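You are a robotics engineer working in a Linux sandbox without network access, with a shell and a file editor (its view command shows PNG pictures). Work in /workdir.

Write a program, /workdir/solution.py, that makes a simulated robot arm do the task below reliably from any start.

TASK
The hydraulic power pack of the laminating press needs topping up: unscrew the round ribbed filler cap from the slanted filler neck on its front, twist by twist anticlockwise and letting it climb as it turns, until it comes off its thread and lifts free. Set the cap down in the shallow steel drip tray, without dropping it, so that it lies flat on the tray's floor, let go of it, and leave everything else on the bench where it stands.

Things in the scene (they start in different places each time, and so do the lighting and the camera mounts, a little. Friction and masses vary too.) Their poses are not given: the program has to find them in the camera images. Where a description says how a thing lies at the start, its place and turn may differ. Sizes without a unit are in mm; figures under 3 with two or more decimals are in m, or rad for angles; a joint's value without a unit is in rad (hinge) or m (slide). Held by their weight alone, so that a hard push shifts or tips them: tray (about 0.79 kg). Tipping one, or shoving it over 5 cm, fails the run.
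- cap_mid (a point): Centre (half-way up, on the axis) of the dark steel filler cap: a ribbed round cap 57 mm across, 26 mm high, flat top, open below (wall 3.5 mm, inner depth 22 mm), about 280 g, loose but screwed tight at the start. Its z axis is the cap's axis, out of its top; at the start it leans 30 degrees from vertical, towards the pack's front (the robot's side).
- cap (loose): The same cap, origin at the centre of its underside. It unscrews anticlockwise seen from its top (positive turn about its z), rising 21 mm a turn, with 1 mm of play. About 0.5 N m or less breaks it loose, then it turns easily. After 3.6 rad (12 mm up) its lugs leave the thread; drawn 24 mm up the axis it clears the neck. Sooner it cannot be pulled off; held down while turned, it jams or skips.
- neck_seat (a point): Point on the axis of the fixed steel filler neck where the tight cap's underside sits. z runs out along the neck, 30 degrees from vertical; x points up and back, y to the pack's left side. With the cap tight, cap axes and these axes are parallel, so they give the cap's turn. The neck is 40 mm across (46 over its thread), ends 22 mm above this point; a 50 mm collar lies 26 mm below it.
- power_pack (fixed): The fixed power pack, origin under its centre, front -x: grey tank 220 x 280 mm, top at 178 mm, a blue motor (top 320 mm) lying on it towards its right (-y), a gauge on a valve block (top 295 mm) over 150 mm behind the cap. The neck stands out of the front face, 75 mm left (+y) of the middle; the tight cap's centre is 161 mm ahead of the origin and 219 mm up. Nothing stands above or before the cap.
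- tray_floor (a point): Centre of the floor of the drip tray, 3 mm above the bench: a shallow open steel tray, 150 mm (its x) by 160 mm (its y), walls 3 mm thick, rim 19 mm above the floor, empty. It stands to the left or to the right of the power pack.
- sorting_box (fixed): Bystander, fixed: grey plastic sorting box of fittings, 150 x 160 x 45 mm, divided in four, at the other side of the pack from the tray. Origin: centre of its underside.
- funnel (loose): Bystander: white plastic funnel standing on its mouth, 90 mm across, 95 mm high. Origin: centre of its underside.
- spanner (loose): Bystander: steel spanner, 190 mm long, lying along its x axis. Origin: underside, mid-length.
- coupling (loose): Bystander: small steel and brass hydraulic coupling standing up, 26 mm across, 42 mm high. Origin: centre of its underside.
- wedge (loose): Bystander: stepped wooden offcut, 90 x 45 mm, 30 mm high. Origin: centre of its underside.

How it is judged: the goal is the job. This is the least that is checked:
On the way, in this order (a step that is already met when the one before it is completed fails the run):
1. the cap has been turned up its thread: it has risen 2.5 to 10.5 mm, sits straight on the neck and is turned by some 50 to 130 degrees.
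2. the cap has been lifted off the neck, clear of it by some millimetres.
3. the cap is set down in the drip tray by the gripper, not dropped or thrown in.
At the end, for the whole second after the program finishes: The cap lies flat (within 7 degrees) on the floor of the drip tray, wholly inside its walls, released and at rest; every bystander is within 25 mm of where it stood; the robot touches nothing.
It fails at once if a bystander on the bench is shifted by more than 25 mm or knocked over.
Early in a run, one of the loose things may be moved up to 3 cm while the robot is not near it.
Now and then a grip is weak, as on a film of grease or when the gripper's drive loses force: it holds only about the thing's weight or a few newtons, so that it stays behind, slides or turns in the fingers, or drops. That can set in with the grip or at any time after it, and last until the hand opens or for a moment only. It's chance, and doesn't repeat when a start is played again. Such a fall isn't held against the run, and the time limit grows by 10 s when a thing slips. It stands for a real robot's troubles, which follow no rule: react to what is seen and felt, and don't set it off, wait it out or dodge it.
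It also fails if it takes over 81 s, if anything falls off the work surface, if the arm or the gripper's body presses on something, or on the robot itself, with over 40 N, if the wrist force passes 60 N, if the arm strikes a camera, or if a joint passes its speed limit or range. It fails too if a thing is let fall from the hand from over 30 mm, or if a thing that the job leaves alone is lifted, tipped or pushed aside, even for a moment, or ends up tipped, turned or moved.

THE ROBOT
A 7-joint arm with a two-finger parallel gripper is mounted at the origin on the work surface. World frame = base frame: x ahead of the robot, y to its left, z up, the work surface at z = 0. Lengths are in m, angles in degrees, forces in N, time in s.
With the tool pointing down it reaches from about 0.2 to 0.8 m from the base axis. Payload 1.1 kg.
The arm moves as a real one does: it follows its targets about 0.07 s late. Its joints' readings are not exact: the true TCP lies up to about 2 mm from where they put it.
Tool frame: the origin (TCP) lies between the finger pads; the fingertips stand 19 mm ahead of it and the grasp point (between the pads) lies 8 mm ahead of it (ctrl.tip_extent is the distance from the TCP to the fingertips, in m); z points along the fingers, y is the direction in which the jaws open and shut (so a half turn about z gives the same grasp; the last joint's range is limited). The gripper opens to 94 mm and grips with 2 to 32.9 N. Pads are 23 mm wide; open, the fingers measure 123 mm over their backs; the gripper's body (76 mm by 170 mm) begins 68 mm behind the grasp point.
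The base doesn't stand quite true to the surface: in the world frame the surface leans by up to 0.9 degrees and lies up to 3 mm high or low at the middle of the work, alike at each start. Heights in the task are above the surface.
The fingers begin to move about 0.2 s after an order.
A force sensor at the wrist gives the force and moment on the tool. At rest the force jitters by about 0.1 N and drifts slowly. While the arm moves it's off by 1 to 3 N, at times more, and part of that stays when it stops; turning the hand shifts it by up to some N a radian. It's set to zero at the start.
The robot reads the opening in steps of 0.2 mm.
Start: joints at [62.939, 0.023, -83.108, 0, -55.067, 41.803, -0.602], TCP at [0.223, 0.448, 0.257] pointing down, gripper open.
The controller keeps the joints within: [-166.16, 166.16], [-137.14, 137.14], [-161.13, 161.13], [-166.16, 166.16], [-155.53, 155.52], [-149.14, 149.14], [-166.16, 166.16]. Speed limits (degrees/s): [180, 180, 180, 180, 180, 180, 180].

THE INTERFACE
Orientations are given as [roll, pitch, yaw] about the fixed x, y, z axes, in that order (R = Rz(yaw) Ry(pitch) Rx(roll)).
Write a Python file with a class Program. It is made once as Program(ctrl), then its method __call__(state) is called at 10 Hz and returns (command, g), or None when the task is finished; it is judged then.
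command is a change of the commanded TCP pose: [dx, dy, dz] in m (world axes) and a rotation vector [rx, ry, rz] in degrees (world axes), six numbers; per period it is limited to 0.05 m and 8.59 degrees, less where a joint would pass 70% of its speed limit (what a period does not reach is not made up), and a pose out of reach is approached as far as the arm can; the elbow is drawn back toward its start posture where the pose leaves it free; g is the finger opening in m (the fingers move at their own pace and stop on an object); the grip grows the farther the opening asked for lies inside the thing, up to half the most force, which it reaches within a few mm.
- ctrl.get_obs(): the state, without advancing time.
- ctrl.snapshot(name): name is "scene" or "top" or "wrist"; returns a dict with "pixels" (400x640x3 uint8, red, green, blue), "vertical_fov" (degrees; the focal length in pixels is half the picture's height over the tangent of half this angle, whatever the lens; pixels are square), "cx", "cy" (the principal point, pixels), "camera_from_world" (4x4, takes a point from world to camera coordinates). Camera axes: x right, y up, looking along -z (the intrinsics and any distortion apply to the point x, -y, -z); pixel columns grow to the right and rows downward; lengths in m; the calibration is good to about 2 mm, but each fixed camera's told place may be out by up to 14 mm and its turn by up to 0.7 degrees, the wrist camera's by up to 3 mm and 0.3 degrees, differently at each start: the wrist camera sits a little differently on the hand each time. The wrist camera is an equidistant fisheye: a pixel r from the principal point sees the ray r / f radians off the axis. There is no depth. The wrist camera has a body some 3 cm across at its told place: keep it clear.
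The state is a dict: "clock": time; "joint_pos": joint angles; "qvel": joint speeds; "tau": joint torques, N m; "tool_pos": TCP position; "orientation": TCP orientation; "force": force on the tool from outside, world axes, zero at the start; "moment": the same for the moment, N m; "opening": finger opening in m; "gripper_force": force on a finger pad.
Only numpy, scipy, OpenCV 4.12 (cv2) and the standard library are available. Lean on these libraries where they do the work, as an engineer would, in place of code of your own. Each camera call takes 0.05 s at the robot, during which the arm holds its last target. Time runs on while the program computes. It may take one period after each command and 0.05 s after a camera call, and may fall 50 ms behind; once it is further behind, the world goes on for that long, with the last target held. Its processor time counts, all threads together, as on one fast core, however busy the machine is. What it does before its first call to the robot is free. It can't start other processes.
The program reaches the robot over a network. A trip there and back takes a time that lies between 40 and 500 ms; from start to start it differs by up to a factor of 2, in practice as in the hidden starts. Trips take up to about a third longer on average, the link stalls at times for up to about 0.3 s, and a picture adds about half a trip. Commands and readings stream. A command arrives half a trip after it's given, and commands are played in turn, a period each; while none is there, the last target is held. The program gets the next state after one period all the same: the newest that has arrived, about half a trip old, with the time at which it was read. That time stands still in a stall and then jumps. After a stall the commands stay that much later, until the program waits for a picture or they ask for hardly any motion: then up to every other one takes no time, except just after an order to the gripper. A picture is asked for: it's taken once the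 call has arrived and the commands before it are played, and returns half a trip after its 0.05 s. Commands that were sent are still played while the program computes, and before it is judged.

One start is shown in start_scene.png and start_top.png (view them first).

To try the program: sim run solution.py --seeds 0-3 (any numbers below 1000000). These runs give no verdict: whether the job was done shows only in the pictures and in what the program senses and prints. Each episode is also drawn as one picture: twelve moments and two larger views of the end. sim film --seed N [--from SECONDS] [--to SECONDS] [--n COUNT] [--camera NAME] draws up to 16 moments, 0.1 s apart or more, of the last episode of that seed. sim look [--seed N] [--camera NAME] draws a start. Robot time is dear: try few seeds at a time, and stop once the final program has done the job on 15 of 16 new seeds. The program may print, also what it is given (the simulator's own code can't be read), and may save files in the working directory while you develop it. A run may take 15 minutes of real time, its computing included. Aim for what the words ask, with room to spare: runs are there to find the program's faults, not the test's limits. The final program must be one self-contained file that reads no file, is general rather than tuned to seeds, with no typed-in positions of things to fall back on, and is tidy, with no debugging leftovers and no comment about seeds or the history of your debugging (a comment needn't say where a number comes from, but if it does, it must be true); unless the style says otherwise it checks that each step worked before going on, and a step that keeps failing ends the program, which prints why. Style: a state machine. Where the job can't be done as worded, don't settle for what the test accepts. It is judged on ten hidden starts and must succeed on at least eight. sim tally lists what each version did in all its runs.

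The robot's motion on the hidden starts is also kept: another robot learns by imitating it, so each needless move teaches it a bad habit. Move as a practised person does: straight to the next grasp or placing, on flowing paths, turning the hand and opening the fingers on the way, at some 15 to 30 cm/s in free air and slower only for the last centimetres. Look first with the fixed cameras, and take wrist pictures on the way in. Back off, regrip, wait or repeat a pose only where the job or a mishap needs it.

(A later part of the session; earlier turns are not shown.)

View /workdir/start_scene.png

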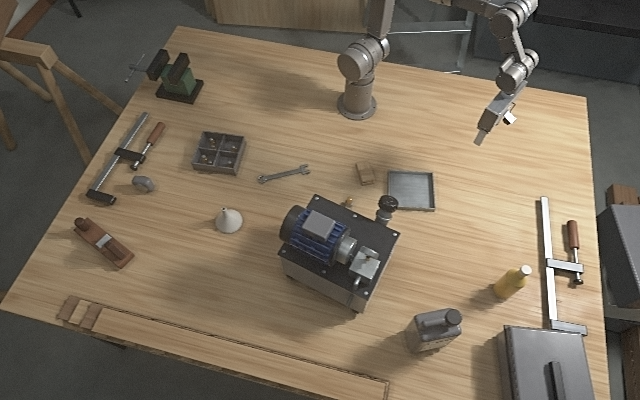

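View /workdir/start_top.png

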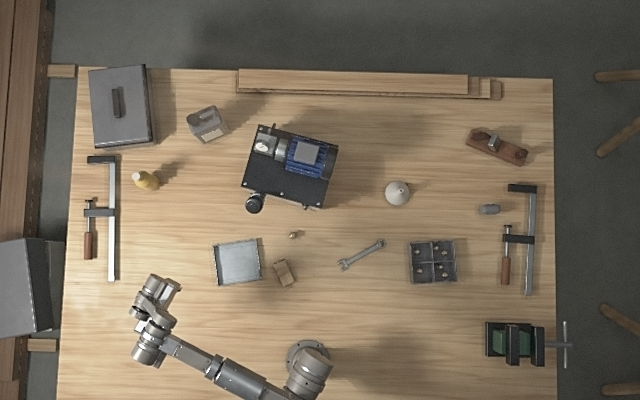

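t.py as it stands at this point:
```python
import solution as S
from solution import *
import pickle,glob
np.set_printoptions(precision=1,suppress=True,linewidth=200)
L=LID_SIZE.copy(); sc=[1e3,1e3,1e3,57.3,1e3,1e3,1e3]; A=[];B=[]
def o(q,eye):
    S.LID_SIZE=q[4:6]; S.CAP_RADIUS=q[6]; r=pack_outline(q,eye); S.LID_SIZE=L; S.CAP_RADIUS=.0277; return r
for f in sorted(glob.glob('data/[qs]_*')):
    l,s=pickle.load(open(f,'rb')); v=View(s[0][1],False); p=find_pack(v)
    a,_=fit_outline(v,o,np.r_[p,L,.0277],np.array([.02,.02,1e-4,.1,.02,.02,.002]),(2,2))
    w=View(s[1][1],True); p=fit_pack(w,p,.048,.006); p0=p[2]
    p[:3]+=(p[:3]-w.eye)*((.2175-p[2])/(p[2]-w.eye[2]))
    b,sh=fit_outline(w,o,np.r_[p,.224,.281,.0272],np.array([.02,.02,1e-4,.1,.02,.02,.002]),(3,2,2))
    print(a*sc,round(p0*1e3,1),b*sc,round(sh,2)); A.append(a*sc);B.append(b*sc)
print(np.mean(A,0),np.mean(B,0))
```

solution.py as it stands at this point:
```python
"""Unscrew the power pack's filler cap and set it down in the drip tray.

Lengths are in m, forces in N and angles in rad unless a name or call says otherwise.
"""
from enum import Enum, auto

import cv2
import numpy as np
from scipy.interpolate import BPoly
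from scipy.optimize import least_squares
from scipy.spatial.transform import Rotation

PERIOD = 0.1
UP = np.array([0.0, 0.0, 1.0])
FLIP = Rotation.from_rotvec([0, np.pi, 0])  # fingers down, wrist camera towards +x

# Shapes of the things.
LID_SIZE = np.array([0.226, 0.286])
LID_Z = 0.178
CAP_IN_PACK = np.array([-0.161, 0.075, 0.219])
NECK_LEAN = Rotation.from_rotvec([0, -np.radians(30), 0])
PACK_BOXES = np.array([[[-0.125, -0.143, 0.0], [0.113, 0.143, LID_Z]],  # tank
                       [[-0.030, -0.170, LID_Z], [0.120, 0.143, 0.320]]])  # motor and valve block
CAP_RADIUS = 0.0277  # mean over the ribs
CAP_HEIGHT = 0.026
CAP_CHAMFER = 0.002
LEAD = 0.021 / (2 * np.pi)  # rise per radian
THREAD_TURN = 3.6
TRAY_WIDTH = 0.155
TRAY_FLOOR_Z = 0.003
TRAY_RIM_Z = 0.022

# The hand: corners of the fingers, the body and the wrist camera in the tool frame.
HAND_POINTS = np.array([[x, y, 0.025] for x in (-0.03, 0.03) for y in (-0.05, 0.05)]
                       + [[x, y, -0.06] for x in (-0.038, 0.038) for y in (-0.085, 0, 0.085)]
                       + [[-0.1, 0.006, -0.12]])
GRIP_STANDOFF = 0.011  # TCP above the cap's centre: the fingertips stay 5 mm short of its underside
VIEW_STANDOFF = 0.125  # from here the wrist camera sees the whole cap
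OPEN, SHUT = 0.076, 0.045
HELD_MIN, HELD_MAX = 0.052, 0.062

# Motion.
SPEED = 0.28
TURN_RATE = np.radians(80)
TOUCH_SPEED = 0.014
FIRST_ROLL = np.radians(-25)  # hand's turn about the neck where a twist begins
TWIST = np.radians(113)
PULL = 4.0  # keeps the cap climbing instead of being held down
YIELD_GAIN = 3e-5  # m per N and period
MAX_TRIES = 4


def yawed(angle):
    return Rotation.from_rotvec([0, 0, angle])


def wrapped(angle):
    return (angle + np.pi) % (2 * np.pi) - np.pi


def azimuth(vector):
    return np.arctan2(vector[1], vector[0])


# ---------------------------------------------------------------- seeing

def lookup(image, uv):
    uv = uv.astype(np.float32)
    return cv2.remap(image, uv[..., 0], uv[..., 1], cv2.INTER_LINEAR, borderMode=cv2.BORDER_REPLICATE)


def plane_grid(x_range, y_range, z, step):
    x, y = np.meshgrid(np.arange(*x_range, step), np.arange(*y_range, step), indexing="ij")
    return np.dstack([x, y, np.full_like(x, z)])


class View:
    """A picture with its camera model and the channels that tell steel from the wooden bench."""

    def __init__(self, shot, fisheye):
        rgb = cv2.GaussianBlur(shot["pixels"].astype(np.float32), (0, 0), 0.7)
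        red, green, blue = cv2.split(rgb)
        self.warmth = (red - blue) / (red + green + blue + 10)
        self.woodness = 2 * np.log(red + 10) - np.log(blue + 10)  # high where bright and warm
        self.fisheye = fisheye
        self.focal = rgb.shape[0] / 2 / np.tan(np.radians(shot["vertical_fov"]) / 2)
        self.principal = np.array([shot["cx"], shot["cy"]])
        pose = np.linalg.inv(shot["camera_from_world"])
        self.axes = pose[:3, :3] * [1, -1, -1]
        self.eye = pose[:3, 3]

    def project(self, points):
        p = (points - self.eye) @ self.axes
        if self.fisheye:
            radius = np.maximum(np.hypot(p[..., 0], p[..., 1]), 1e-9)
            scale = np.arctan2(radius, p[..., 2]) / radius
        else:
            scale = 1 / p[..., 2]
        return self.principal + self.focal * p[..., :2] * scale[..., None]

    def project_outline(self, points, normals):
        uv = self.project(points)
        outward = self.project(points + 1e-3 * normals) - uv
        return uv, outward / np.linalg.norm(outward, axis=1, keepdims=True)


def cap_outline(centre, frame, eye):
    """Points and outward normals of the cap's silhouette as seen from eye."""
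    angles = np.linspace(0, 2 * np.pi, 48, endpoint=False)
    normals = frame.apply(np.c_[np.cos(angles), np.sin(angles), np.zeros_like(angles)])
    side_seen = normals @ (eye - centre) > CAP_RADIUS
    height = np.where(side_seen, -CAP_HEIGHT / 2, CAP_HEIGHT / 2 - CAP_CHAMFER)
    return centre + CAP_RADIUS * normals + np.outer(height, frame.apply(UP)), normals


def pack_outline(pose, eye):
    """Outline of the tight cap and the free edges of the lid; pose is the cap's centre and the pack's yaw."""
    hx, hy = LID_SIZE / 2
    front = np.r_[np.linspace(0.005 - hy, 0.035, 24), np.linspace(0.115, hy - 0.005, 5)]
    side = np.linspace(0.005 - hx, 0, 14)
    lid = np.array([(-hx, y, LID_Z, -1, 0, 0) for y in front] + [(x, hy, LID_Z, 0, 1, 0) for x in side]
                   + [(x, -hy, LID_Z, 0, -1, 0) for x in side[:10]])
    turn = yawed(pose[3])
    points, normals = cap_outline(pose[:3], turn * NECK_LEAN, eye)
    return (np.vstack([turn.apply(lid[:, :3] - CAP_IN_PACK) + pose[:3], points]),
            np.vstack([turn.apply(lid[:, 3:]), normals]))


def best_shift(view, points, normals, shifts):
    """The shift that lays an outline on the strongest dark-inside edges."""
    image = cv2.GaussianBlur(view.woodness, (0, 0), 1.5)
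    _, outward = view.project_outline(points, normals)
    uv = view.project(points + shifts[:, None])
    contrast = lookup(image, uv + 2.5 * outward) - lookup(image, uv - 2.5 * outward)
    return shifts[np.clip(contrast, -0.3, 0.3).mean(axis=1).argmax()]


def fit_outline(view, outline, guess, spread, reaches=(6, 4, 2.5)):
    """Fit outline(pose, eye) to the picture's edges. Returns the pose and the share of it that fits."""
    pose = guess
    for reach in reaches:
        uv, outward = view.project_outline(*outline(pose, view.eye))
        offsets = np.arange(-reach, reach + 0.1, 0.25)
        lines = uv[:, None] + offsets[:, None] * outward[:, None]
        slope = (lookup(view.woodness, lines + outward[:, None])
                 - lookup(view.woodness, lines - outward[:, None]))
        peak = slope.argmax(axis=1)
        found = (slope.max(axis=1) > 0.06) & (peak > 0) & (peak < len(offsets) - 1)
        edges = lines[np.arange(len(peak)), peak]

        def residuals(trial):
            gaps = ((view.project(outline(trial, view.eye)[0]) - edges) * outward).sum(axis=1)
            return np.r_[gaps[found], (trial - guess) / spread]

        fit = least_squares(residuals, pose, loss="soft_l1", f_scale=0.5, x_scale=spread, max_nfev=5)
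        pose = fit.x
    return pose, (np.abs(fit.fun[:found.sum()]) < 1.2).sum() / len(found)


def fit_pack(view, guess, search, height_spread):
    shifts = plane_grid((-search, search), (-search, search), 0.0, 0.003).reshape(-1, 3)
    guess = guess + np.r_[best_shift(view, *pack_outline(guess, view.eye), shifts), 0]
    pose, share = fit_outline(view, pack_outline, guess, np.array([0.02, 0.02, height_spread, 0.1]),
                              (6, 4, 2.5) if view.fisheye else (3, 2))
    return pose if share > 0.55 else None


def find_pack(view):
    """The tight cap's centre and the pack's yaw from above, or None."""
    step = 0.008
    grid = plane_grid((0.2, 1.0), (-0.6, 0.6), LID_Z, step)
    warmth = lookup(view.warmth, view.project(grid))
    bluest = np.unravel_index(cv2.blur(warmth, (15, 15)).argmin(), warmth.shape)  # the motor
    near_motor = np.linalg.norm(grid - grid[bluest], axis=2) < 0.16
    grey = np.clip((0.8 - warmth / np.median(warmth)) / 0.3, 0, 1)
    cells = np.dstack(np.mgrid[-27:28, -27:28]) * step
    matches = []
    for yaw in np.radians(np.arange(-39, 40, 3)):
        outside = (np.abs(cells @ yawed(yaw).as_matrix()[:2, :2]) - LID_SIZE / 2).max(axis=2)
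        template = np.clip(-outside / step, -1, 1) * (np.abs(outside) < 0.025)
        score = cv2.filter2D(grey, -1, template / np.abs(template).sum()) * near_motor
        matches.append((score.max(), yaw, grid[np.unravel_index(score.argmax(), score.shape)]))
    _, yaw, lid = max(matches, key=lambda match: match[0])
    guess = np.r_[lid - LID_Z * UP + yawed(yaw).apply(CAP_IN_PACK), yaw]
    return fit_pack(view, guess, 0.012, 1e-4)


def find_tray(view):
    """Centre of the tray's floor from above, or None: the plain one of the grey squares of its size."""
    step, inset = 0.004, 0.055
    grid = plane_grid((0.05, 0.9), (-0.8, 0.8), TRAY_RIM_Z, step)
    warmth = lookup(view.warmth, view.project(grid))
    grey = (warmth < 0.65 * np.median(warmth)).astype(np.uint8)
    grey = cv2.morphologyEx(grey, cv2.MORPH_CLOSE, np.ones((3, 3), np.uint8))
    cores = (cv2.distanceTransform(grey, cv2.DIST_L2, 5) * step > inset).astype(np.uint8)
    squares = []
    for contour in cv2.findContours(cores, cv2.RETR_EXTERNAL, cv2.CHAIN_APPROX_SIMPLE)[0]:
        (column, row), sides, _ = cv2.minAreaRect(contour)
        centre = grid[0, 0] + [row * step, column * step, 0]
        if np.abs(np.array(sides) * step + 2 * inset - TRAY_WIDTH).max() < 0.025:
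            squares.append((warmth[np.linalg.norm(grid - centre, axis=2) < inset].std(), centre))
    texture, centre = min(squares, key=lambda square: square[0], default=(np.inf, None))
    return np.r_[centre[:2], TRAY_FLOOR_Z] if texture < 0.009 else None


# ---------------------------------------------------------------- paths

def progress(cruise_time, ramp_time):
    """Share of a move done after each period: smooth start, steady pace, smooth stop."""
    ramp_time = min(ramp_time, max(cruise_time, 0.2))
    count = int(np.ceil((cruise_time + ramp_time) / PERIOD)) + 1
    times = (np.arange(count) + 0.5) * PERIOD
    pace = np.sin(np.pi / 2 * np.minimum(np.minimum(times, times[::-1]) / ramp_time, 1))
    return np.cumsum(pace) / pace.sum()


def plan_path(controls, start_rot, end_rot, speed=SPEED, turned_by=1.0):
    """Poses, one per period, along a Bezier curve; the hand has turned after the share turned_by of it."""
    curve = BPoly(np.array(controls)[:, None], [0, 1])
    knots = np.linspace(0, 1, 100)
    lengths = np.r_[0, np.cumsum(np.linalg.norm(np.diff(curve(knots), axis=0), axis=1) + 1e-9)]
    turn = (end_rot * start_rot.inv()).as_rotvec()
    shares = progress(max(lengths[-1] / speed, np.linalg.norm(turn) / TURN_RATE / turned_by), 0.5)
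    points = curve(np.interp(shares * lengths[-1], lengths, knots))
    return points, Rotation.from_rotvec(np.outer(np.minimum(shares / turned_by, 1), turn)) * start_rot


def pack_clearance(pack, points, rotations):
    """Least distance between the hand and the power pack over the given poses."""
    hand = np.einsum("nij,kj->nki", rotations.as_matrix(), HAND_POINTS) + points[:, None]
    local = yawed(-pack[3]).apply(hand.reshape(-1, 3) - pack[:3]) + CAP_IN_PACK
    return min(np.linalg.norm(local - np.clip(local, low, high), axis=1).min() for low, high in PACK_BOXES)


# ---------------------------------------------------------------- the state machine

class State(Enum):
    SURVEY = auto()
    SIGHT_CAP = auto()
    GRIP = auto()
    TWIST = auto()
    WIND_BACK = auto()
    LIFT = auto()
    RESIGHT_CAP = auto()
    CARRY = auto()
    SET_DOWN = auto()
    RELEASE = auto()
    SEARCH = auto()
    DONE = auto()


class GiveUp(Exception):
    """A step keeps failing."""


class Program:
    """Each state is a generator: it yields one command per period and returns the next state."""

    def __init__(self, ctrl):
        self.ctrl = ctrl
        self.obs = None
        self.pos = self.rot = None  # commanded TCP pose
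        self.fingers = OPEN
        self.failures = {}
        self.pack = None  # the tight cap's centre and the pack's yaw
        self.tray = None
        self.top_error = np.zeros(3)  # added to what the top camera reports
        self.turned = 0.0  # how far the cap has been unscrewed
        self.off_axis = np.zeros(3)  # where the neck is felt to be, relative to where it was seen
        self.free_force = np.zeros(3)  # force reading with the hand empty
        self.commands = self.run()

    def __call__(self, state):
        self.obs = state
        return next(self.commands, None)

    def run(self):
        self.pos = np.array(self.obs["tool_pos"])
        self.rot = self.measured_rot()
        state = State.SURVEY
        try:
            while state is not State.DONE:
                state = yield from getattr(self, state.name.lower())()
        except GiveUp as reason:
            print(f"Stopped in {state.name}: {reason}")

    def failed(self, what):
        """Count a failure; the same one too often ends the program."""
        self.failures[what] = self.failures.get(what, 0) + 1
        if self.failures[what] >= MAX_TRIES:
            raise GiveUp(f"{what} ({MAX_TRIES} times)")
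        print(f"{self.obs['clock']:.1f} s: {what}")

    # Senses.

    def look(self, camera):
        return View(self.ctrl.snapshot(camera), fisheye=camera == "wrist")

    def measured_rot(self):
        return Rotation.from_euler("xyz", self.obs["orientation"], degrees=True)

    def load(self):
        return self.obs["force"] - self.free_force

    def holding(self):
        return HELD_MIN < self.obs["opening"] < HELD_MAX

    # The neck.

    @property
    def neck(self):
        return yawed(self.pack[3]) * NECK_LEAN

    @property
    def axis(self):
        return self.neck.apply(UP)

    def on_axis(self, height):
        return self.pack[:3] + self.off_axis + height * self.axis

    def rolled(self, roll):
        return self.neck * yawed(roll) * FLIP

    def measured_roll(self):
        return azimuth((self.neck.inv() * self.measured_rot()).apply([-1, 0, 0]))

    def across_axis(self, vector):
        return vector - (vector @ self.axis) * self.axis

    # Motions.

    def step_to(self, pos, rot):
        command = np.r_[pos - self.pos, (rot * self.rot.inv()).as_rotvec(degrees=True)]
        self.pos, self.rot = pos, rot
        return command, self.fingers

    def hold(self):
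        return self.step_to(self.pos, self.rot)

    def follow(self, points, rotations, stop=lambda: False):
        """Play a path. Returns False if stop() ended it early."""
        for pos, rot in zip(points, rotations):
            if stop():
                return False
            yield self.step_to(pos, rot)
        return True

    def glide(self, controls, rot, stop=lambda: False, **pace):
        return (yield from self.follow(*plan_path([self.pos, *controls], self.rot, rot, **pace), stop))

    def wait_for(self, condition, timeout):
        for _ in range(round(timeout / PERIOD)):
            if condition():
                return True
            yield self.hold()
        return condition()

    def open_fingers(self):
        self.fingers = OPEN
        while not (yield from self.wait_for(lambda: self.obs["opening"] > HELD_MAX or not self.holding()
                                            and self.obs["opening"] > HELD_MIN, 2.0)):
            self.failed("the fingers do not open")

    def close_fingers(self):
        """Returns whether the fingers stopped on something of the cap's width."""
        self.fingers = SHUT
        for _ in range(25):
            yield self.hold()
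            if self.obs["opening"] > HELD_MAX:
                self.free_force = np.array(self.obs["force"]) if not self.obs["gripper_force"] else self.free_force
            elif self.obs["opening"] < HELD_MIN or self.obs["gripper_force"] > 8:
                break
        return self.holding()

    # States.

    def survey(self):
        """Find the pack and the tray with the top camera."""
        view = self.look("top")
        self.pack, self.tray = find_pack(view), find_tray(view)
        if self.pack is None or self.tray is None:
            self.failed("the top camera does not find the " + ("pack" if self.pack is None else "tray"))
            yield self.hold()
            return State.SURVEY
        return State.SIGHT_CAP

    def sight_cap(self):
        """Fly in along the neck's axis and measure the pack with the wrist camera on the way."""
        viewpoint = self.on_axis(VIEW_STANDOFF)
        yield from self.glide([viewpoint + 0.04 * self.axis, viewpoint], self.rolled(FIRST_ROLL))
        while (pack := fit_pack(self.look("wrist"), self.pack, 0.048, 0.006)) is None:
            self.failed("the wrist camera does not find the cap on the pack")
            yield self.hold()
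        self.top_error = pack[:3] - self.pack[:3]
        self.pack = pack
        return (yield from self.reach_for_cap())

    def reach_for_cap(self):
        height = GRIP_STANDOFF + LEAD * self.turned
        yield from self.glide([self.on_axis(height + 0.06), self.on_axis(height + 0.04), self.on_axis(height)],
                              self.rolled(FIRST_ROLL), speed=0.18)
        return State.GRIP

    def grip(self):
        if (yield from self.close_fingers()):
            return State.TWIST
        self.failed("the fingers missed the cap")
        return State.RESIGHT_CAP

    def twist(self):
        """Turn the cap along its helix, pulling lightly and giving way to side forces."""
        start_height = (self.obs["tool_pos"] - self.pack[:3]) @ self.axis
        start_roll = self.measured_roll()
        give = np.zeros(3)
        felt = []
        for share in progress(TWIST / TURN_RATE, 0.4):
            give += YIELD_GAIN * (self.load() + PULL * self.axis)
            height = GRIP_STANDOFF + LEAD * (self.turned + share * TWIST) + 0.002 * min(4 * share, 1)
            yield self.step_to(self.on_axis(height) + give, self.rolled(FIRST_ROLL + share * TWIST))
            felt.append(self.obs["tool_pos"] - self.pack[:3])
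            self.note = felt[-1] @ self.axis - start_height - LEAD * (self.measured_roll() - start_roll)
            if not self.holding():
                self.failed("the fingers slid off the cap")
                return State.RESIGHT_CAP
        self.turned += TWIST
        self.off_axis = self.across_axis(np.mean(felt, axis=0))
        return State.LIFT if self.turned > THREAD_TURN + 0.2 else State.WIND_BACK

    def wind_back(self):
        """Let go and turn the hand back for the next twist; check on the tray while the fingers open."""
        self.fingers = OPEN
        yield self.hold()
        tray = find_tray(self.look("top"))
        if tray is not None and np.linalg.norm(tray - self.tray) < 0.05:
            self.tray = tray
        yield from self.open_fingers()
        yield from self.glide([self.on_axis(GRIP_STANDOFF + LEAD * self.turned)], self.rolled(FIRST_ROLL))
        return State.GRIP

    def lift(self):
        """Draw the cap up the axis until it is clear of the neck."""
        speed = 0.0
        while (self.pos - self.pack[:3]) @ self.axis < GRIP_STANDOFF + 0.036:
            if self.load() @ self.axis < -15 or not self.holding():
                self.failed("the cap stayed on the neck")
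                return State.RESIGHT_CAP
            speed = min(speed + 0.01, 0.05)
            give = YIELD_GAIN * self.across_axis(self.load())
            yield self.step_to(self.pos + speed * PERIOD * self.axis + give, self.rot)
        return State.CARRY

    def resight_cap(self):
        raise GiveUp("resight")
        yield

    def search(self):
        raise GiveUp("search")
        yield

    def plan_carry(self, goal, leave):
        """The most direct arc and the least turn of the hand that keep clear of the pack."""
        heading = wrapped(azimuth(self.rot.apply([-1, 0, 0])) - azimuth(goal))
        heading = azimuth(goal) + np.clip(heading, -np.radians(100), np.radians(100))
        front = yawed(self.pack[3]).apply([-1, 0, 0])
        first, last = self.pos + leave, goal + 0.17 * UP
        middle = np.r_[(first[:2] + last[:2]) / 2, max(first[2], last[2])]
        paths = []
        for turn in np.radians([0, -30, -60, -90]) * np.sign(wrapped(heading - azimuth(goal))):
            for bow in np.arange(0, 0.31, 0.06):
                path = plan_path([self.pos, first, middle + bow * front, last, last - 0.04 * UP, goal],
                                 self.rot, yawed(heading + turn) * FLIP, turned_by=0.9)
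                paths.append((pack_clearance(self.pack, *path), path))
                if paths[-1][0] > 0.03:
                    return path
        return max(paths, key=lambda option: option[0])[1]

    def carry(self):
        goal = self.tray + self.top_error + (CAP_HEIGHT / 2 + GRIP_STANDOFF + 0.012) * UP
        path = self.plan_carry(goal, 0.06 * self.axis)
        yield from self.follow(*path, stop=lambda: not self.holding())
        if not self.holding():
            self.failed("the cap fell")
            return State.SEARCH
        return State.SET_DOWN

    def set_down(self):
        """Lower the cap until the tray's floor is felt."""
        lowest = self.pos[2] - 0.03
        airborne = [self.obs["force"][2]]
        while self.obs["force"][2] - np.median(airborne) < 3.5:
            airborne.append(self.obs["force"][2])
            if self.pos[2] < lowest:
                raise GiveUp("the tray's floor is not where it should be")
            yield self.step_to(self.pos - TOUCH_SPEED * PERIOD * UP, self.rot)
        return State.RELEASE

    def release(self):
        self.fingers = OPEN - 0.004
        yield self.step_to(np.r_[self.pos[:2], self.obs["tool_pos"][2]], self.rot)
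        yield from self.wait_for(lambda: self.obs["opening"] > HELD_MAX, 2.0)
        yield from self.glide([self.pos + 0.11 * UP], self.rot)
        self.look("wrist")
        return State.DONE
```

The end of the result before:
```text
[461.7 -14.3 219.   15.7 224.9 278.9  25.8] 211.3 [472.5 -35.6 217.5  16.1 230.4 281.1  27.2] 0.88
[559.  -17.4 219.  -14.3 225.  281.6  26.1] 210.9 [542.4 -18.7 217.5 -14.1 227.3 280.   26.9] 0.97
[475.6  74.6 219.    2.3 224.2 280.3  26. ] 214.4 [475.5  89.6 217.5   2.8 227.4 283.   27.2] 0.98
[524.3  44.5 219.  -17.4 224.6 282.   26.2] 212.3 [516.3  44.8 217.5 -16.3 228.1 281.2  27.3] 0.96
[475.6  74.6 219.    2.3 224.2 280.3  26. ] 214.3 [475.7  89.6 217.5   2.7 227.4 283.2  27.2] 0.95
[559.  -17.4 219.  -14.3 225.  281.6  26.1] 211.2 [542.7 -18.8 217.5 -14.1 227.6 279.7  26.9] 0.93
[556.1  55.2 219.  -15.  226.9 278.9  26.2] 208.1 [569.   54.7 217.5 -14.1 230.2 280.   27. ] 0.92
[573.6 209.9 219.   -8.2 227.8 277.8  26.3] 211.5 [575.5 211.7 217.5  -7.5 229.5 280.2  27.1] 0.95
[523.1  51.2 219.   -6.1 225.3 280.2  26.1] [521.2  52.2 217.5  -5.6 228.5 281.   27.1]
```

```bash
cd /workdir; cat > edit.py <<'E'
s=open('solution.py').read()
def rep(a,b):
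    global s
    assert s.count(a)==1,a
    s=s.replace(a,b)
def between(a,b,new):
    global s
    i=s.index(a); j=s.index(b,i) if b else len(s)
    s=s[:i]+new+s[j:]
rep("LID_SIZE = np.array([0.226, 0.286])","LID_SIZE = np.array([0.228, 0.281])  # the tank lid's outline as the cameras see it")
rep("CAP_RADIUS = 0.0277  # mean over the ribs","CAP_RADIUS = 0.0272  # of the ribbed outline as the cameras see it")
rep("TRAY_WIDTH = 0.155\n","TRAY_WIDTH = 0.155  # mean of its two sides\n")
between("GRIP_STANDOFF =","def yawed",'''GRIP_STANDOFF = 0.012  # TCP above the cap's centre: the fingertips stay 6 mm short of its underside
VIEW_STANDOFF = 0.13  # from here the wrist camera sees the whole cap
OPEN, SHUT = 0.076, 0.045
HELD_MIN, HELD_MAX = 0.052, 0.062  # openings that mean the cap is between the fingers

# Motion.
SPEED = 0.28
NEAR_SPEED = 0.18
TOUCH_SPEED = 0.014
TURN_RATE = np.radians(80)
MAX_HEADING = np.radians(105)  # of the hand from straight outwards, well inside the last joint's range
MAX_LEAN = np.radians(40)  # of the hand when it handles a cap that does not lie flat
CLEARANCE = 0.03

# Unscrewing.
FIRST_ROLL = np.radians(-25)  # the hand's turn about the neck where a twist begins
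TWIST = np.radians(113)
FULL_TURN = 2 * TWIST  # the thread's length and a margin
PULL = 4.0  # keeps the cap climbing instead of being held down
PRELOAD = 0.004  # lead up the axis that takes up the friction in the arm's joints
YIELD_GAIN = 3e-5  # m per N and period
SLIP_LIMIT = 0.003  # the hand outclimbs the thread by this much only if the fingers slide
CLEAR_RISE = 0.036

MAX_TRIES = 4


''')
rep('''def azimuth(vector):
    return np.arctan2(vector[1], vector[0])
''','''def azimuth(vector):
    return np.arctan2(vector[1], vector[0])


def heading(rot):
    """The direction in which the wrist camera sticks out from the hand."""
    return azimuth(rot.apply([-1, 0, 0]))


def ring(count):
    angles = np.linspace(0, 2 * np.pi, count, endpoint=False)
    return np.c_[np.cos(angles), np.sin(angles), np.zeros(count)]
''')
between("def cap_outline","def find_pack",'''def level_shifts(reach, step):
    return plane_grid((-reach, reach + step / 2), (-reach, reach + step / 2), 0.0, step).reshape(-1, 3)


def pack_outline(pose, eye):
    """Points and outward normals of the lid's free edges and of the cap's silhouette as seen from eye.

    pose is the tight cap's centre, the pack's yaw and the cap's rise up the neck.
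    """
    hx, hy = LID_SIZE / 2
    front = np.r_[np.linspace(0.005 - hy, 0.035, 24), np.linspace(0.115, hy - 0.005, 5)]
    side = np.linspace(0.005 - hx, 0, 14)
    lid = np.array([(-hx, y, LID_Z, -1, 0, 0) for y in front] + [(x, hy, LID_Z, 0, 1, 0) for x in side]
                   + [(x, -hy, LID_Z, 0, -1, 0) for x in side[:10]])
    turn = yawed(pose[3])
    axis, normals = (turn * NECK_LEAN).apply(UP), (turn * NECK_LEAN).apply(ring(RIM_POINTS))
    wall_seen = normals @ (eye - pose[:3]) > CAP_RADIUS
    heights = pose[4] + np.where(wall_seen, -CAP_HEIGHT / 2, CAP_HEIGHT / 2 - CAP_CHAMFER)
    points = np.vstack([turn.apply(lid[:, :3] - CAP_IN_PACK), CAP_RADIUS * normals + np.outer(heights, axis)])
    return pose[:3] + points, np.vstack([turn.apply(lid[:, 3:]), normals])


def loose_cap_outline(centre, tilt, eye):
    """The silhouette of a cap turned by the rotation vector tilt, laid in the level plane of its centre."""
    rims = np.vstack([CAP_RADIUS * ring(RIM_POINTS) + end * (CAP_HEIGHT - CAP_CHAMFER) / 2 * UP for end in (-1, 1)])
    rays = centre + Rotation.from_rotvec(tilt).apply(rims) - eye
    shadow = eye + rays * ((centre[2] - eye[2]) / rays[:, 2:])
    corners = ConvexHull(shadow[:, :2]).vertices  # anticlockwise
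    hull = shadow[np.r_[corners, corners[0]]]
    lengths = np.r_[0, np.cumsum(np.linalg.norm(np.diff(hull, axis=0), axis=1))]
    points = make_interp_spline(lengths, hull, k=1)(np.linspace(0, lengths[-1], RIM_POINTS, endpoint=False))
    normals = np.cross(np.roll(points, -1, axis=0) - np.roll(points, 1, axis=0), UP)
    return points, normals / np.linalg.norm(normals, axis=1, keepdims=True)


def best_shift(view, points, normals, shifts, gap=2.5):
    """The shift that lays an outline on the strongest dark-inside edges, and its score (at most 1)."""
    _, outward = view.project_outline(points, normals)
    uv = view.project(points + shifts[:, None])
    contrast = lookup(view.woodness, uv + gap * outward) - lookup(view.woodness, uv - gap * outward)
    scores = np.tanh(contrast / 0.3).mean(axis=1)
    return shifts[scores.argmax()], scores.max()


def fit_pack(view, guess, spread, reaches):
    """Fit the pack's outline to the picture's edges, searched within reaches (pixels) in turn.

    Returns the pose, or None unless most of both the lid and the cap fit.
    """
    pose = guess
    for reach in reaches:
        uv, outward = view.project_outline(*pack_outline(pose, view.eye))
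        offsets = np.arange(-reach, reach + 0.1, 0.25)
        lines = uv[:, None] + offsets[:, None] * outward[:, None]
        slope = (lookup(view.woodness, lines + outward[:, None])
                 - lookup(view.woodness, lines - outward[:, None]))
        peak = slope.argmax(axis=1)
        found = (slope.max(axis=1) > 0.06) & (peak > 0) & (peak < len(offsets) - 1)
        edges = lines[np.arange(len(peak)), peak]

        def residuals(trial):
            gaps = ((view.project(pack_outline(trial, view.eye)[0]) - edges) * outward).sum(axis=1)
            return np.r_[gaps * found, (trial - guess) / spread]

        fit = least_squares(residuals, pose, loss="soft_l1", f_scale=0.5, x_scale=spread, max_nfev=5)
        pose = fit.x
    fits = found & (np.abs(fit.fun[:len(found)]) < 1.2)
    return pose if min(fits[:-RIM_POINTS].mean(), fits[-RIM_POINTS:].mean()) > 0.5 else None


def refine_pack(view, pack):
    """The pack's pose from the wrist camera, given the top camera's, or None."""
    guess = np.r_[pack, 0]
    guess[:3] += best_shift(view, *pack_outline(guess, view.eye), level_shifts(0.048, 0.003))[0]
    pose = fit_pack(view, guess, np.array([0.02, 0.02, 0.002, 0.1, 1e-5]), (6, 4, 2.5))
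    return None if pose is None else pose[:4]


def measure_rise(view, pack):
    """How far the cap stands above its seat, from the wrist camera, or None if it is not on the neck."""
    points, normals = pack_outline(np.r_[pack, 0], view.eye)
    axis = (yawed(pack[3]) * NECK_LEAN).apply(UP)
    shift, _ = best_shift(view, points[-RIM_POINTS:], normals[-RIM_POINTS:],
                          np.outer(np.arange(0, 0.024, 0.001), axis))
    pose = fit_pack(view, np.r_[pack, shift @ axis], np.array([0.002, 0.002, 0.001, 0.01, 0.01]), (3, 2.5))
    return None if pose is None else max(pose[4], 0)


def locate_loose_cap(view, near, reach):
    """Centre and tilt (a rotation vector) of a cap resting near the given point of its floor, or None."""
    tilts = [np.zeros(3), *(np.radians(25) * ring(8)), *(np.pi / 2 * ring(24)[:12])]
    matches = []
    for tilt in tilts:
        angle = np.linalg.norm(tilt)
        centre = near + (CAP_HEIGHT / 2 * np.cos(angle) + CAP_RADIUS * np.sin(angle)) * UP
        for shifts, gap in ((level_shifts(reach, 0.004), 3.0), (level_shifts(0.004, 0.001), 1.5)):
            shift, score = best_shift(view, *loose_cap_outline(centre, tilt, view.eye), shifts, gap)
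            centre = centre + shift
        matches.append((score + 0.08 * (angle == 0), centre, tilt))  # lying flat is the likeliest
    score, centre, tilt = max(matches, key=lambda match: match[0])
    return (centre, tilt) if score > 0.45 else None


def find_fallen_cap(view, before):
    """Where the top camera sees a dark spot of the cap's size that was not there before, or None."""
    step = 0.003
    grid = plane_grid((-0.1, 0.9), (-0.8, 0.8), CAP_HEIGHT / 2, step)
    uv = view.project(grid)
    darkening = lookup(before.woodness - view.woodness, uv)
    mask = (darkening - np.median(darkening) > 0.65).astype(np.uint8)
    mask = cv2.morphologyEx(mask, cv2.MORPH_OPEN, np.ones((5, 5), np.uint8))
    count, labels, stats, _ = cv2.connectedComponentsWithStats(mask)
    spots = []
    for label in range(1, count):
        extent = stats[label, [cv2.CC_STAT_WIDTH, cv2.CC_STAT_HEIGHT]].max() * step
        if 0.035 < extent < 0.085 and stats[label, cv2.CC_STAT_AREA] * step ** 2 > 8e-4:
            spots.append((darkening[labels == label].sum(), grid[labels == label].mean(axis=0)))
    return max(spots, key=lambda spot: spot[0])[1] * [1, 1, 0] if spots else None


def clutter(view, centre, jaw):
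    """How much edge the picture shows where the open fingers would come down beside the cap."""
    along, across = np.meshgrid(np.r_[np.arange(-0.054, -0.037, 0.002), np.arange(0.038, 0.055, 0.002)],
                                np.arange(-0.016, 0.017, 0.002))
    spots = centre + along[..., None] * jaw + across[..., None] * np.cross(UP, jaw)
    return lookup(view.woodness, view.project(spots)).reshape(-1, 2, 9).std(axis=(0, 2)).sum()


''')
rep("CAP_CHAMFER = 0.002\n","CAP_CHAMFER = 0.002\nRIM_POINTS = 48\n")
rep("import BPoly","import BPoly, make_interp_spline")
rep("from scipy.spatial.transform","from scipy.spatial import ConvexHull\nfrom scipy.spatial.transform")
rep('''yaw]
    return fit_pack(view, guess, 0.012, 1e-4)''','''yaw, 0]
    guess[:3] += best_shift(view, *pack_outline(guess, view.eye), level_shifts(0.012, 0.003))[0]
    pose = fit_pack(view, guess, np.array([0.02, 0.02, 1e-5, 0.1, 1e-5]), (3, 2))
    return None if pose is None else pose[:4]''')
between("# ---------------------------------------------------------------- the state machine",None,'''def plan_arc(pack, start, start_rot, leave, goal, goal_rots, drop):
    """An arc that sets off along leave and comes down on goal from drop above it.

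    Takes the first of goal_rots, and the least bow round the pack's front, that keeps clear of the pack.
    """
    front = yawed(pack[3]).apply([-1, 0, 0])
    first, last = start + leave, goal + drop * UP
    middle = np.r_[(first[:2] + last[:2]) / 2, max(first[2], last[2])]
    options = []
    for rot in goal_rots:
        for bow in np.arange(0, 0.31, 0.06):
            path = plan_path([start, first, middle + bow * front, last, last - drop / 4 * UP, goal],
                             start_rot, rot, turned_by=0.9)
            options.append((pack_clearance(pack, *path), path))
            if options[-1][0] > CLEARANCE:
                return path
    return max(options, key=lambda option: option[0])[1]


def headed(rot, start, start_rot, goal):
    """rot turned about the vertical to headings that the wrist can take at goal, the least turn first."""
    present = wrapped(heading(start_rot) - azimuth(start))
    turns = np.linspace(-MAX_HEADING, MAX_HEADING, 15)
    turns = turns[np.abs(turns - present) < np.radians(100)]
    return sorted((yawed(azimuth(goal) + turn - heading(rot)) * rot for turn in turns),
                  key=lambda option: (option * start_rot.inv()).magnitude())


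# ---------------------------------------------------------------- the state machine

class State(Enum):
    SURVEY = auto()
    SIGHT_CAP = auto()
    REACH = auto()
    GRIP = auto()
    TWIST = auto()
    WIND_BACK = auto()
    LIFT = auto()
    CARRY = auto()
    SET_DOWN = auto()
    RELEASE = auto()
    VERIFY = auto()
    DONE = auto()
    # Only after a mishap:
    RESIGHT_CAP = auto()
    SEARCH = auto()
    SIGHT_FALLEN_CAP = auto()
    PICK_UP = auto()


class GiveUp(Exception):
    """A step keeps failing."""


class Program:
    """Each state is a generator method of its name: it yields a command per period and returns the next state."""

    def __init__(self, ctrl):
        self.ctrl = ctrl
        self.obs = None
        self.pos = self.rot = None  # commanded TCP pose
        self.home = None
        self.fingers = OPEN
        self.failures = Counter()
        self.first_view = None  # from the top camera
        self.top_error = np.zeros(3)  # to be added to what the top camera reports
        self.pack = None  # the tight cap's centre and the pack's yaw
        self.tray = None  # as the top camera reports it
        self.turned = 0.0  # how far the cap has been unscrewed
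        self.off_axis = np.zeros(3)  # where the neck is felt to be, from where it was seen
        self.free_force = np.zeros(3)  # force reading just before the grip
        self.carried_force = 0.0  # upward force reading with the cap in the air
        self.leave = None  # first stretch of the carry
        self.place_rot = FLIP  # orientation of the hand that lays the cap flat, heading aside
        self.cap_spot = None  # point of the floor near the loose cap
        self.sighting = None  # wrist view of the loose cap, its centre and its tilt
        self.commands = self.run()

    def __call__(self, state):
        self.obs = state
        return next(self.commands, None)

    def run(self):
        self.pos = self.home = np.array(self.obs["tool_pos"])
        self.rot = self.measured_rot()
        state = State.SURVEY
        try:
            while state is not State.DONE:
                state = yield from getattr(self, state.name.lower())()
        except GiveUp as reason:
            print(f"Stopped in {state.name}: {reason}")

    def failed(self, what):
        """Count a failure; the same one too often ends the program."""
        self.failures[what] += 1
        if self.failures[what] >= MAX_TRIES:
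            raise GiveUp(f"{what} ({MAX_TRIES} times)")
        print(f"{self.obs['clock']:.1f} s: {what}")

    # Senses.

    def look(self, camera):
        return View(self.ctrl.snapshot(camera), fisheye=camera == "wrist")

    def measured_rot(self):
        return Rotation.from_euler("xyz", self.obs["orientation"], degrees=True)

    def load(self):
        return self.obs["force"] - self.free_force

    def holding(self):
        return HELD_MIN < self.obs["opening"] < HELD_MAX

    # The neck and the tray.

    @property
    def neck(self):
        return yawed(self.pack[3]) * NECK_LEAN

    @property
    def axis(self):
        return self.neck.apply(UP)

    @property
    def tray_floor(self):
        return self.tray + self.top_error

    def on_axis(self, height):
        return self.pack[:3] + self.off_axis + height * self.axis

    def height_of(self, point):
        return (point - self.pack[:3]) @ self.axis

    def across_axis(self, vector):
        return vector - (vector @ self.axis) * self.axis

    def rolled(self, roll):
        return self.neck * yawed(roll) * FLIP

    def climb_ahead_of_thread(self):
        """The hand's measured height up the neck, less what its measured turn accounts for."""
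        return self.height_of(self.obs["tool_pos"]) - LEAD * heading(self.neck.inv() * self.measured_rot())

    # Motions.

    def step_to(self, pos, rot):
        command = np.r_[pos - self.pos, (rot * self.rot.inv()).as_rotvec(degrees=True)]
        self.pos, self.rot = pos, rot
        return command, self.fingers

    def hold(self):
        return self.step_to(self.pos, self.rot)

    def ease_off(self):
        """Take the target back to where the hand is, so that it stops pressing."""
        return self.step_to(np.array(self.obs["tool_pos"]), self.rot)

    def follow(self, path, stop=lambda: False):
        """Play a path. Returns False if stop() ended it early."""
        for pos, rot in zip(*path):
            if stop():
                return False
            yield self.step_to(pos, rot)
        return True

    def glide(self, controls, rot, speed=SPEED, turned_by=1.0, stop=lambda: False):
        return (yield from self.follow(plan_path([self.pos, *controls], self.rot, rot, speed, turned_by), stop))

    def reach_down(self, controls, rot):
        """Glide to a grasp. Returns False, having stopped pressing, if the hand lands on something."""
        self.free_force = np.array(self.obs["force"])
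        if (yield from self.glide(controls, rot, NEAR_SPEED, 0.85, lambda: np.linalg.norm(self.load()) > 12)):
            return True
        yield self.ease_off()
        self.failed("the hand met something on its way to the cap")
        return False

    def arc_to(self, goal, rot, leave, drop):
        return plan_arc(self.pack, self.pos, self.rot, leave, goal, headed(rot, self.pos, self.rot, goal), drop)

    def open_fingers(self):
        self.fingers = OPEN
        for _ in range(30):
            if self.obs["opening"] > HELD_MAX:
                return
            yield self.hold()
        raise GiveUp("the fingers do not open")

    def close_fingers(self):
        """Returns whether the fingers stopped on something of the cap's width."""
        self.fingers = SHUT
        for _ in range(20):
            yield self.hold()
            if self.obs["opening"] > OPEN - 0.004:
                self.free_force = np.array(self.obs["force"])
            if self.obs["opening"] < HELD_MIN or (self.holding() and self.obs["gripper_force"] > 1):
                break
        return self.holding()

    # States.

    def survey(self):
        """Find the pack and the tray with the top camera."""
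        self.first_view = self.look("top")
        self.pack, self.tray = find_pack(self.first_view), find_tray(self.first_view)
        if self.pack is None or self.tray is None:
            self.failed("the top camera does not find the " + ("pack" if self.pack is None else "tray"))
            yield self.hold()
            return State.SURVEY
        return State.SIGHT_CAP

    def sight_cap(self):
        """Fly in towards the neck and measure the pack with the wrist camera on the way."""
        viewpoint = self.on_axis(VIEW_STANDOFF)
        yield from self.glide([viewpoint + 0.04 * self.axis, viewpoint], self.rolled(FIRST_ROLL))
        while (pack := refine_pack(self.look("wrist"), self.pack)) is None:
            self.failed("the wrist camera does not find the cap on the pack")
            yield self.hold()
        self.top_error = pack[:3] - self.pack[:3]
        self.pack = pack
        return State.REACH

    def reach(self):
        """Come down the neck's axis with the fingers round the cap."""
        grasp = self.on_axis(GRIP_STANDOFF + LEAD * self.turned)
        arrived = yield from self.reach_down([grasp + 0.06 * self.axis, grasp + 0.04 * self.axis, grasp],
                                             self.rolled(FIRST_ROLL))
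        return State.GRIP if arrived else State.RESIGHT_CAP

    def grip(self):
        if (yield from self.close_fingers()):
            return State.TWIST
        self.failed("the fingers missed the cap")
        return State.RESIGHT_CAP

    def twist(self):
        """Turn the cap along its helix, pulling lightly and giving way to side forces."""
        angle = np.clip(FULL_TURN - self.turned, TWIST / 3, TWIST)
        start = self.height_of(self.obs["tool_pos"]) + PRELOAD
        start_climb = self.climb_ahead_of_thread()
        give, felt = np.zeros(3), []
        for turn in angle * np.r_[0, progress(angle / TURN_RATE, 0.5)]:
            give += YIELD_GAIN * (self.load() + PULL * self.axis)
            yield self.step_to(self.on_axis(start + LEAD * turn) + give, self.rolled(FIRST_ROLL + turn))
            felt.append(self.obs["tool_pos"] - self.pack[:3])
            on_thread = self.turned + turn < THREAD_TURN - 0.3
            if not self.holding() or (on_thread and self.climb_ahead_of_thread() - start_climb > SLIP_LIMIT):
                self.failed("the cap slipped in the fingers")
                return State.RESIGHT_CAP
        self.turned += angle
        self.off_axis = self.across_axis(np.mean(felt, axis=0))
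        return State.WIND_BACK if self.turned < FULL_TURN - 0.1 else State.LIFT

    def wind_back(self):
        """Let go and turn the hand back for the next twist; check on the tray while the fingers open."""
        grasp = self.on_axis(GRIP_STANDOFF + LEAD * self.turned)
        self.fingers = OPEN
        yield self.hold()
        tray = find_tray(self.look("top"))
        if tray is not None and np.linalg.norm(tray - self.tray) < 0.05:
            self.tray = tray
        yield self.step_to(grasp, self.rot)
        yield from self.open_fingers()
        yield from self.glide([grasp], self.rolled(FIRST_ROLL))
        return State.GRIP

    def lift(self):
        """Draw the cap up the axis until it is clear of the neck."""
        clear = self.height_of(self.obs["tool_pos"]) + CLEAR_RISE - LEAD * THREAD_TURN
        speed = 0.0
        while self.height_of(self.pos) < clear:
            if self.load() @ self.axis < -15 or not self.holding():
                self.failed("the cap stayed on the neck")
                return State.RESIGHT_CAP
            speed = min(speed + 0.01, 0.05)
            give = YIELD_GAIN * self.across_axis(self.load())
            yield self.step_to(self.pos + speed * PERIOD * self.axis + give, self.rot)
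        self.leave = 0.08 * self.axis
        return State.CARRY

    def carry(self):
        """Swing the cap to just above the tray's floor, levelling it on the way."""
        hand_offset = self.place_rot.apply([0, 0, -GRIP_STANDOFF])[2]
        goal = self.tray_floor + (CAP_HEIGHT / 2 + hand_offset + 0.011) * UP
        forces = []

        def trouble():
            forces.append(self.obs["force"][2])
            return not self.holding() or np.linalg.norm(self.load()) > 18

        arrived = yield from self.follow(self.arc_to(goal, self.place_rot, self.leave, 0.17), trouble)
        self.carried_force = np.median(forces)
        at_neck = np.linalg.norm(self.obs["tool_pos"] - self.pack[:3]) < 0.1
        if arrived or (self.holding() and np.linalg.norm(self.obs["tool_pos"] - goal) < 0.04):
            return State.SET_DOWN
        if self.holding() and not at_neck:
            yield self.ease_off()
            self.failed("the cap met something on its way to the tray")
            self.leave = 0.1 * UP
            return State.CARRY
        self.failed("the cap stayed behind" if at_neck else "the cap fell")
        return State.RESIGHT_CAP if at_neck else State.SEARCH

    def set_down(self):
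        """Lower the cap until the tray's floor is felt."""
        lowest = self.pos[2] - 0.028
        while self.obs["force"][2] - self.carried_force < 4:
            if not self.holding():
                self.failed("the cap fell")
                self.cap_spot = self.tray_floor
                return State.SIGHT_FALLEN_CAP
            if self.pos[2] < lowest:
                raise GiveUp("the tray's floor is not where it should be")
            yield self.step_to(self.pos - TOUCH_SPEED * PERIOD * UP, self.rot)
        return State.RELEASE

    def release(self):
        """Let go and draw the hand up."""
        self.fingers = OPEN
        yield self.step_to(self.obs["tool_pos"] + 0.001 * UP, self.rot)
        yield from self.open_fingers()
        self.cap_spot = np.r_[self.pos[:2], self.tray_floor[2]]
        yield from self.glide([self.pos + 0.06 * UP, self.cap_spot + (CAP_HEIGHT / 2 + VIEW_STANDOFF) * UP],
                              yawed(heading(self.rot)) * FLIP)
        return State.VERIFY

    def verify(self):
        """See that the cap lies flat in the tray."""
        found = locate_loose_cap(self.look("wrist"), self.cap_spot, 0.024)
        if found and not found[1].any() and np.linalg.norm((found[0] - self.tray_floor)[:2]) < 0.035:
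            print("The cap lies in the tray.")
            return State.DONE
        self.failed("the cap does not lie flat in the tray")
        yield self.hold()
        return State.SIGHT_FALLEN_CAP

    def resight_cap(self):
        """Let go, back off up the axis and see how far the cap has come."""
        self.fingers = OPEN
        yield self.ease_off()
        yield from self.open_fingers()
        viewpoint = self.on_axis(VIEW_STANDOFF + LEAD * THREAD_TURN)
        yield from self.glide([self.pos + 0.04 * self.axis, viewpoint], self.rolled(FIRST_ROLL))
        rise = measure_rise(self.look("wrist"), self.pack)
        if rise is None:
            self.failed("the cap is not on the neck")
            return State.SEARCH
        self.turned = min(rise / LEAD, THREAD_TURN)
        return State.REACH

    def search(self):
        """Draw the arm out of the top camera's way and look for the fallen cap."""
        self.fingers = OPEN
        drawn_in = yawed(azimuth(self.pos)).apply([0.28, 0, 0.3])
        for lookout in (drawn_in, self.home):
            yield from self.follow(self.arc_to(lookout, FLIP, 0.05 * UP, 0.02))
            spot = find_fallen_cap(self.look("top"), self.first_view)
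            if spot is not None:
                self.cap_spot = spot + self.top_error
                return State.SIGHT_FALLEN_CAP
        self.failed("the top camera does not find the fallen cap")
        return State.SEARCH

    def sight_fallen_cap(self):
        """Measure the loose cap with the wrist camera."""
        self.fingers = OPEN
        viewpoint = self.cap_spot + (CAP_HEIGHT + VIEW_STANDOFF + 0.03) * UP
        yield from self.follow(self.arc_to(viewpoint, FLIP, 0.03 * UP, 0.02))
        view = self.look("wrist")
        found = locate_loose_cap(view, self.cap_spot, 0.036)
        if found is None:
            self.failed("the wrist camera does not find the fallen cap")
            return State.SEARCH
        self.sighting = (view, *found)
        return State.PICK_UP

    def choose_grasp(self):
        """The hand's orientation for taking up the loose cap, and the one for laying it flat."""
        view, centre, tilt = self.sighting
        angle = np.linalg.norm(tilt)
        options = []
        if angle == 0:  # any diameter will do; lean away from the pack if it is in the way
            for rot in headed(FLIP, self.pos, self.rot, centre):
                for lean in np.radians([0, -30, 30]):
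                    leaning = rot * Rotation.from_rotvec([0, lean, 0])
                    options.append((leaning, leaning))
        else:  # grip the level diameter and share the tilt between the two orientations
            for sign in (1, -1):
                level = yawed(azimuth(np.cross(sign * tilt, UP))) * FLIP
                for side in (1, -1) if angle > 2 * MAX_LEAN else (1,):
                    take = side * tilt * min(1, MAX_LEAN / angle)
                    rest = side * tilt * min(max(1 - MAX_LEAN / angle, 0), MAX_LEAN / angle)
                    options.append((Rotation.from_rotvec(take) * level, Rotation.from_rotvec(-rest) * level))

        def cost(option):
            rot = option[0]
            outward = abs(wrapped(heading(rot) - azimuth(centre)))
            room = pack_clearance(self.pack, centre[None], Rotation.concatenate([rot]))
            return (clutter(view, centre, rot.apply([0, 1, 0])) + 0.1 * (rot * self.rot.inv()).magnitude()
                    + 10 * (outward > MAX_HEADING + 0.1) + 100 * max(CLEARANCE - room, 0))

        return min(options, key=cost)

    def pick_up(self):
        """Take the loose cap up again."""
        rot, self.place_rot = self.choose_grasp()
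        back = rot.apply(-UP)
        grasp = self.sighting[1] + GRIP_STANDOFF * back
        if (yield from self.reach_down([grasp + 0.1 * back, grasp + 0.06 * back, grasp], rot)):
            if (yield from self.close_fingers()):
                self.leave = 0.2 * back
                return State.CARRY
            self.failed("the fingers missed the cap")
        yield from self.open_fingers()
        yield from self.glide([self.pos + 0.08 * back], self.rot)
        return State.SIGHT_FALLEN_CAP
''')
rep("from enum import","from collections import Counter\nfrom enum import")
open('solution.py','w').write(s)
E
python3 edit.py
python3 - <<'E'
s=open('wrap.txt').read()
s=s.replace("note=s.note","note=s._n(name)").replace("    def __call__","""    def _n(s,name):
        if name!='twist': s.c0=None; return 0
        if s.c0 is None: s.c0=s.climb_ahead_of_thread()
        return s.climb_ahead_of_thread()-s.c0
    def __call__""").replace("'tray',s.tray,'err',s.top_error","'tray',s.tray.round(3),'err',s.top_error.round(3)")
open('wrap.txt','w').write(s)
E
cat > t.py <<'E'
from solution import *
import pickle,glob,time
np.set_printoptions(precision=4,suppress=True,linewidth=200)
for f in sorted(glob.glob('data/[qs]_*')):
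    l,s=pickle.load(open(f,'rb')); v=View(s[0][1],False); p=find_pack(v)
    w=View(s[1][1],True); t=time.process_time(); p=refine_pack(w,p); t=time.process_time()-t
    print(p,round(t,2),measure_rise(w,p))
    if 's_' in f:
        t=time.process_time(); near=l[-1]['pos']*[1,1,0]+[0,0,.001]
        print('   ',near,locate_loose_cap(View(s[-1][1],True),near,.024),time.process_time()-t, find_fallen_cap(View(s[2][1],False),v))
d=pickle.load(open(sorted(glob.glob('data/p_*'))[0],'rb'))['top']
for s in range(40):
    im=cv2.imread(f'looks/top_{s}.png'); d['pixels']=im[:,:,::-1].copy(); v=View(d,False)
    if find_pack(v) is None: print(s,'FAIL')
E
python3 t.py
```

```text
[ 0.4722 -0.0358  0.2167  0.279 ] 0.06 0
[ 0.5428 -0.0188  0.2162 -0.247 ] 0.06 0.0007095091701704182
[0.4752 0.0895 0.2189 0.0507] 0.06 0
[ 0.5163  0.0449  0.2175 -0.284 ] 0.08 1.0363220052285224e-05
[0.4753 0.0895 0.2192 0.0487] 0.08 0
    [ 0.4804 -0.3963  0.001 ] (array([ 0.4814, -0.3963,  0.014 ]), array([0., 0., 0.])) 0.06886893999999977 None
[ 0.5431 -0.0188  0.2161 -0.2464] 0.07 0.0005602250982756964
    [ 0.3836 -0.3218  0.001 ] (array([ 0.3836, -0.3228,  0.014 ]), array([0., 0., 0.])) 0.09697092999999946 [0.5191 0.0002 0.    ]
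[ 0.5691  0.0549  0.2161 -0.25  ] 0.05 0
    [0.6116 0.346  0.001 ] (array([0.6086, 0.348 , 0.014 ]), array([0., 0., 0.])) 0.07601737600000025 [0.5105 0.0947 0.    ]
[ 0.5756  0.2118  0.2162 -0.1337] 0.21 0
    [ 0.4623 -0.3329  0.001 ] (array([ 0.4603, -0.3289,  0.014 ]), array([0., 0., 0.])) 0.08435440100000058 [0.5434 0.2719 0.    ]
```

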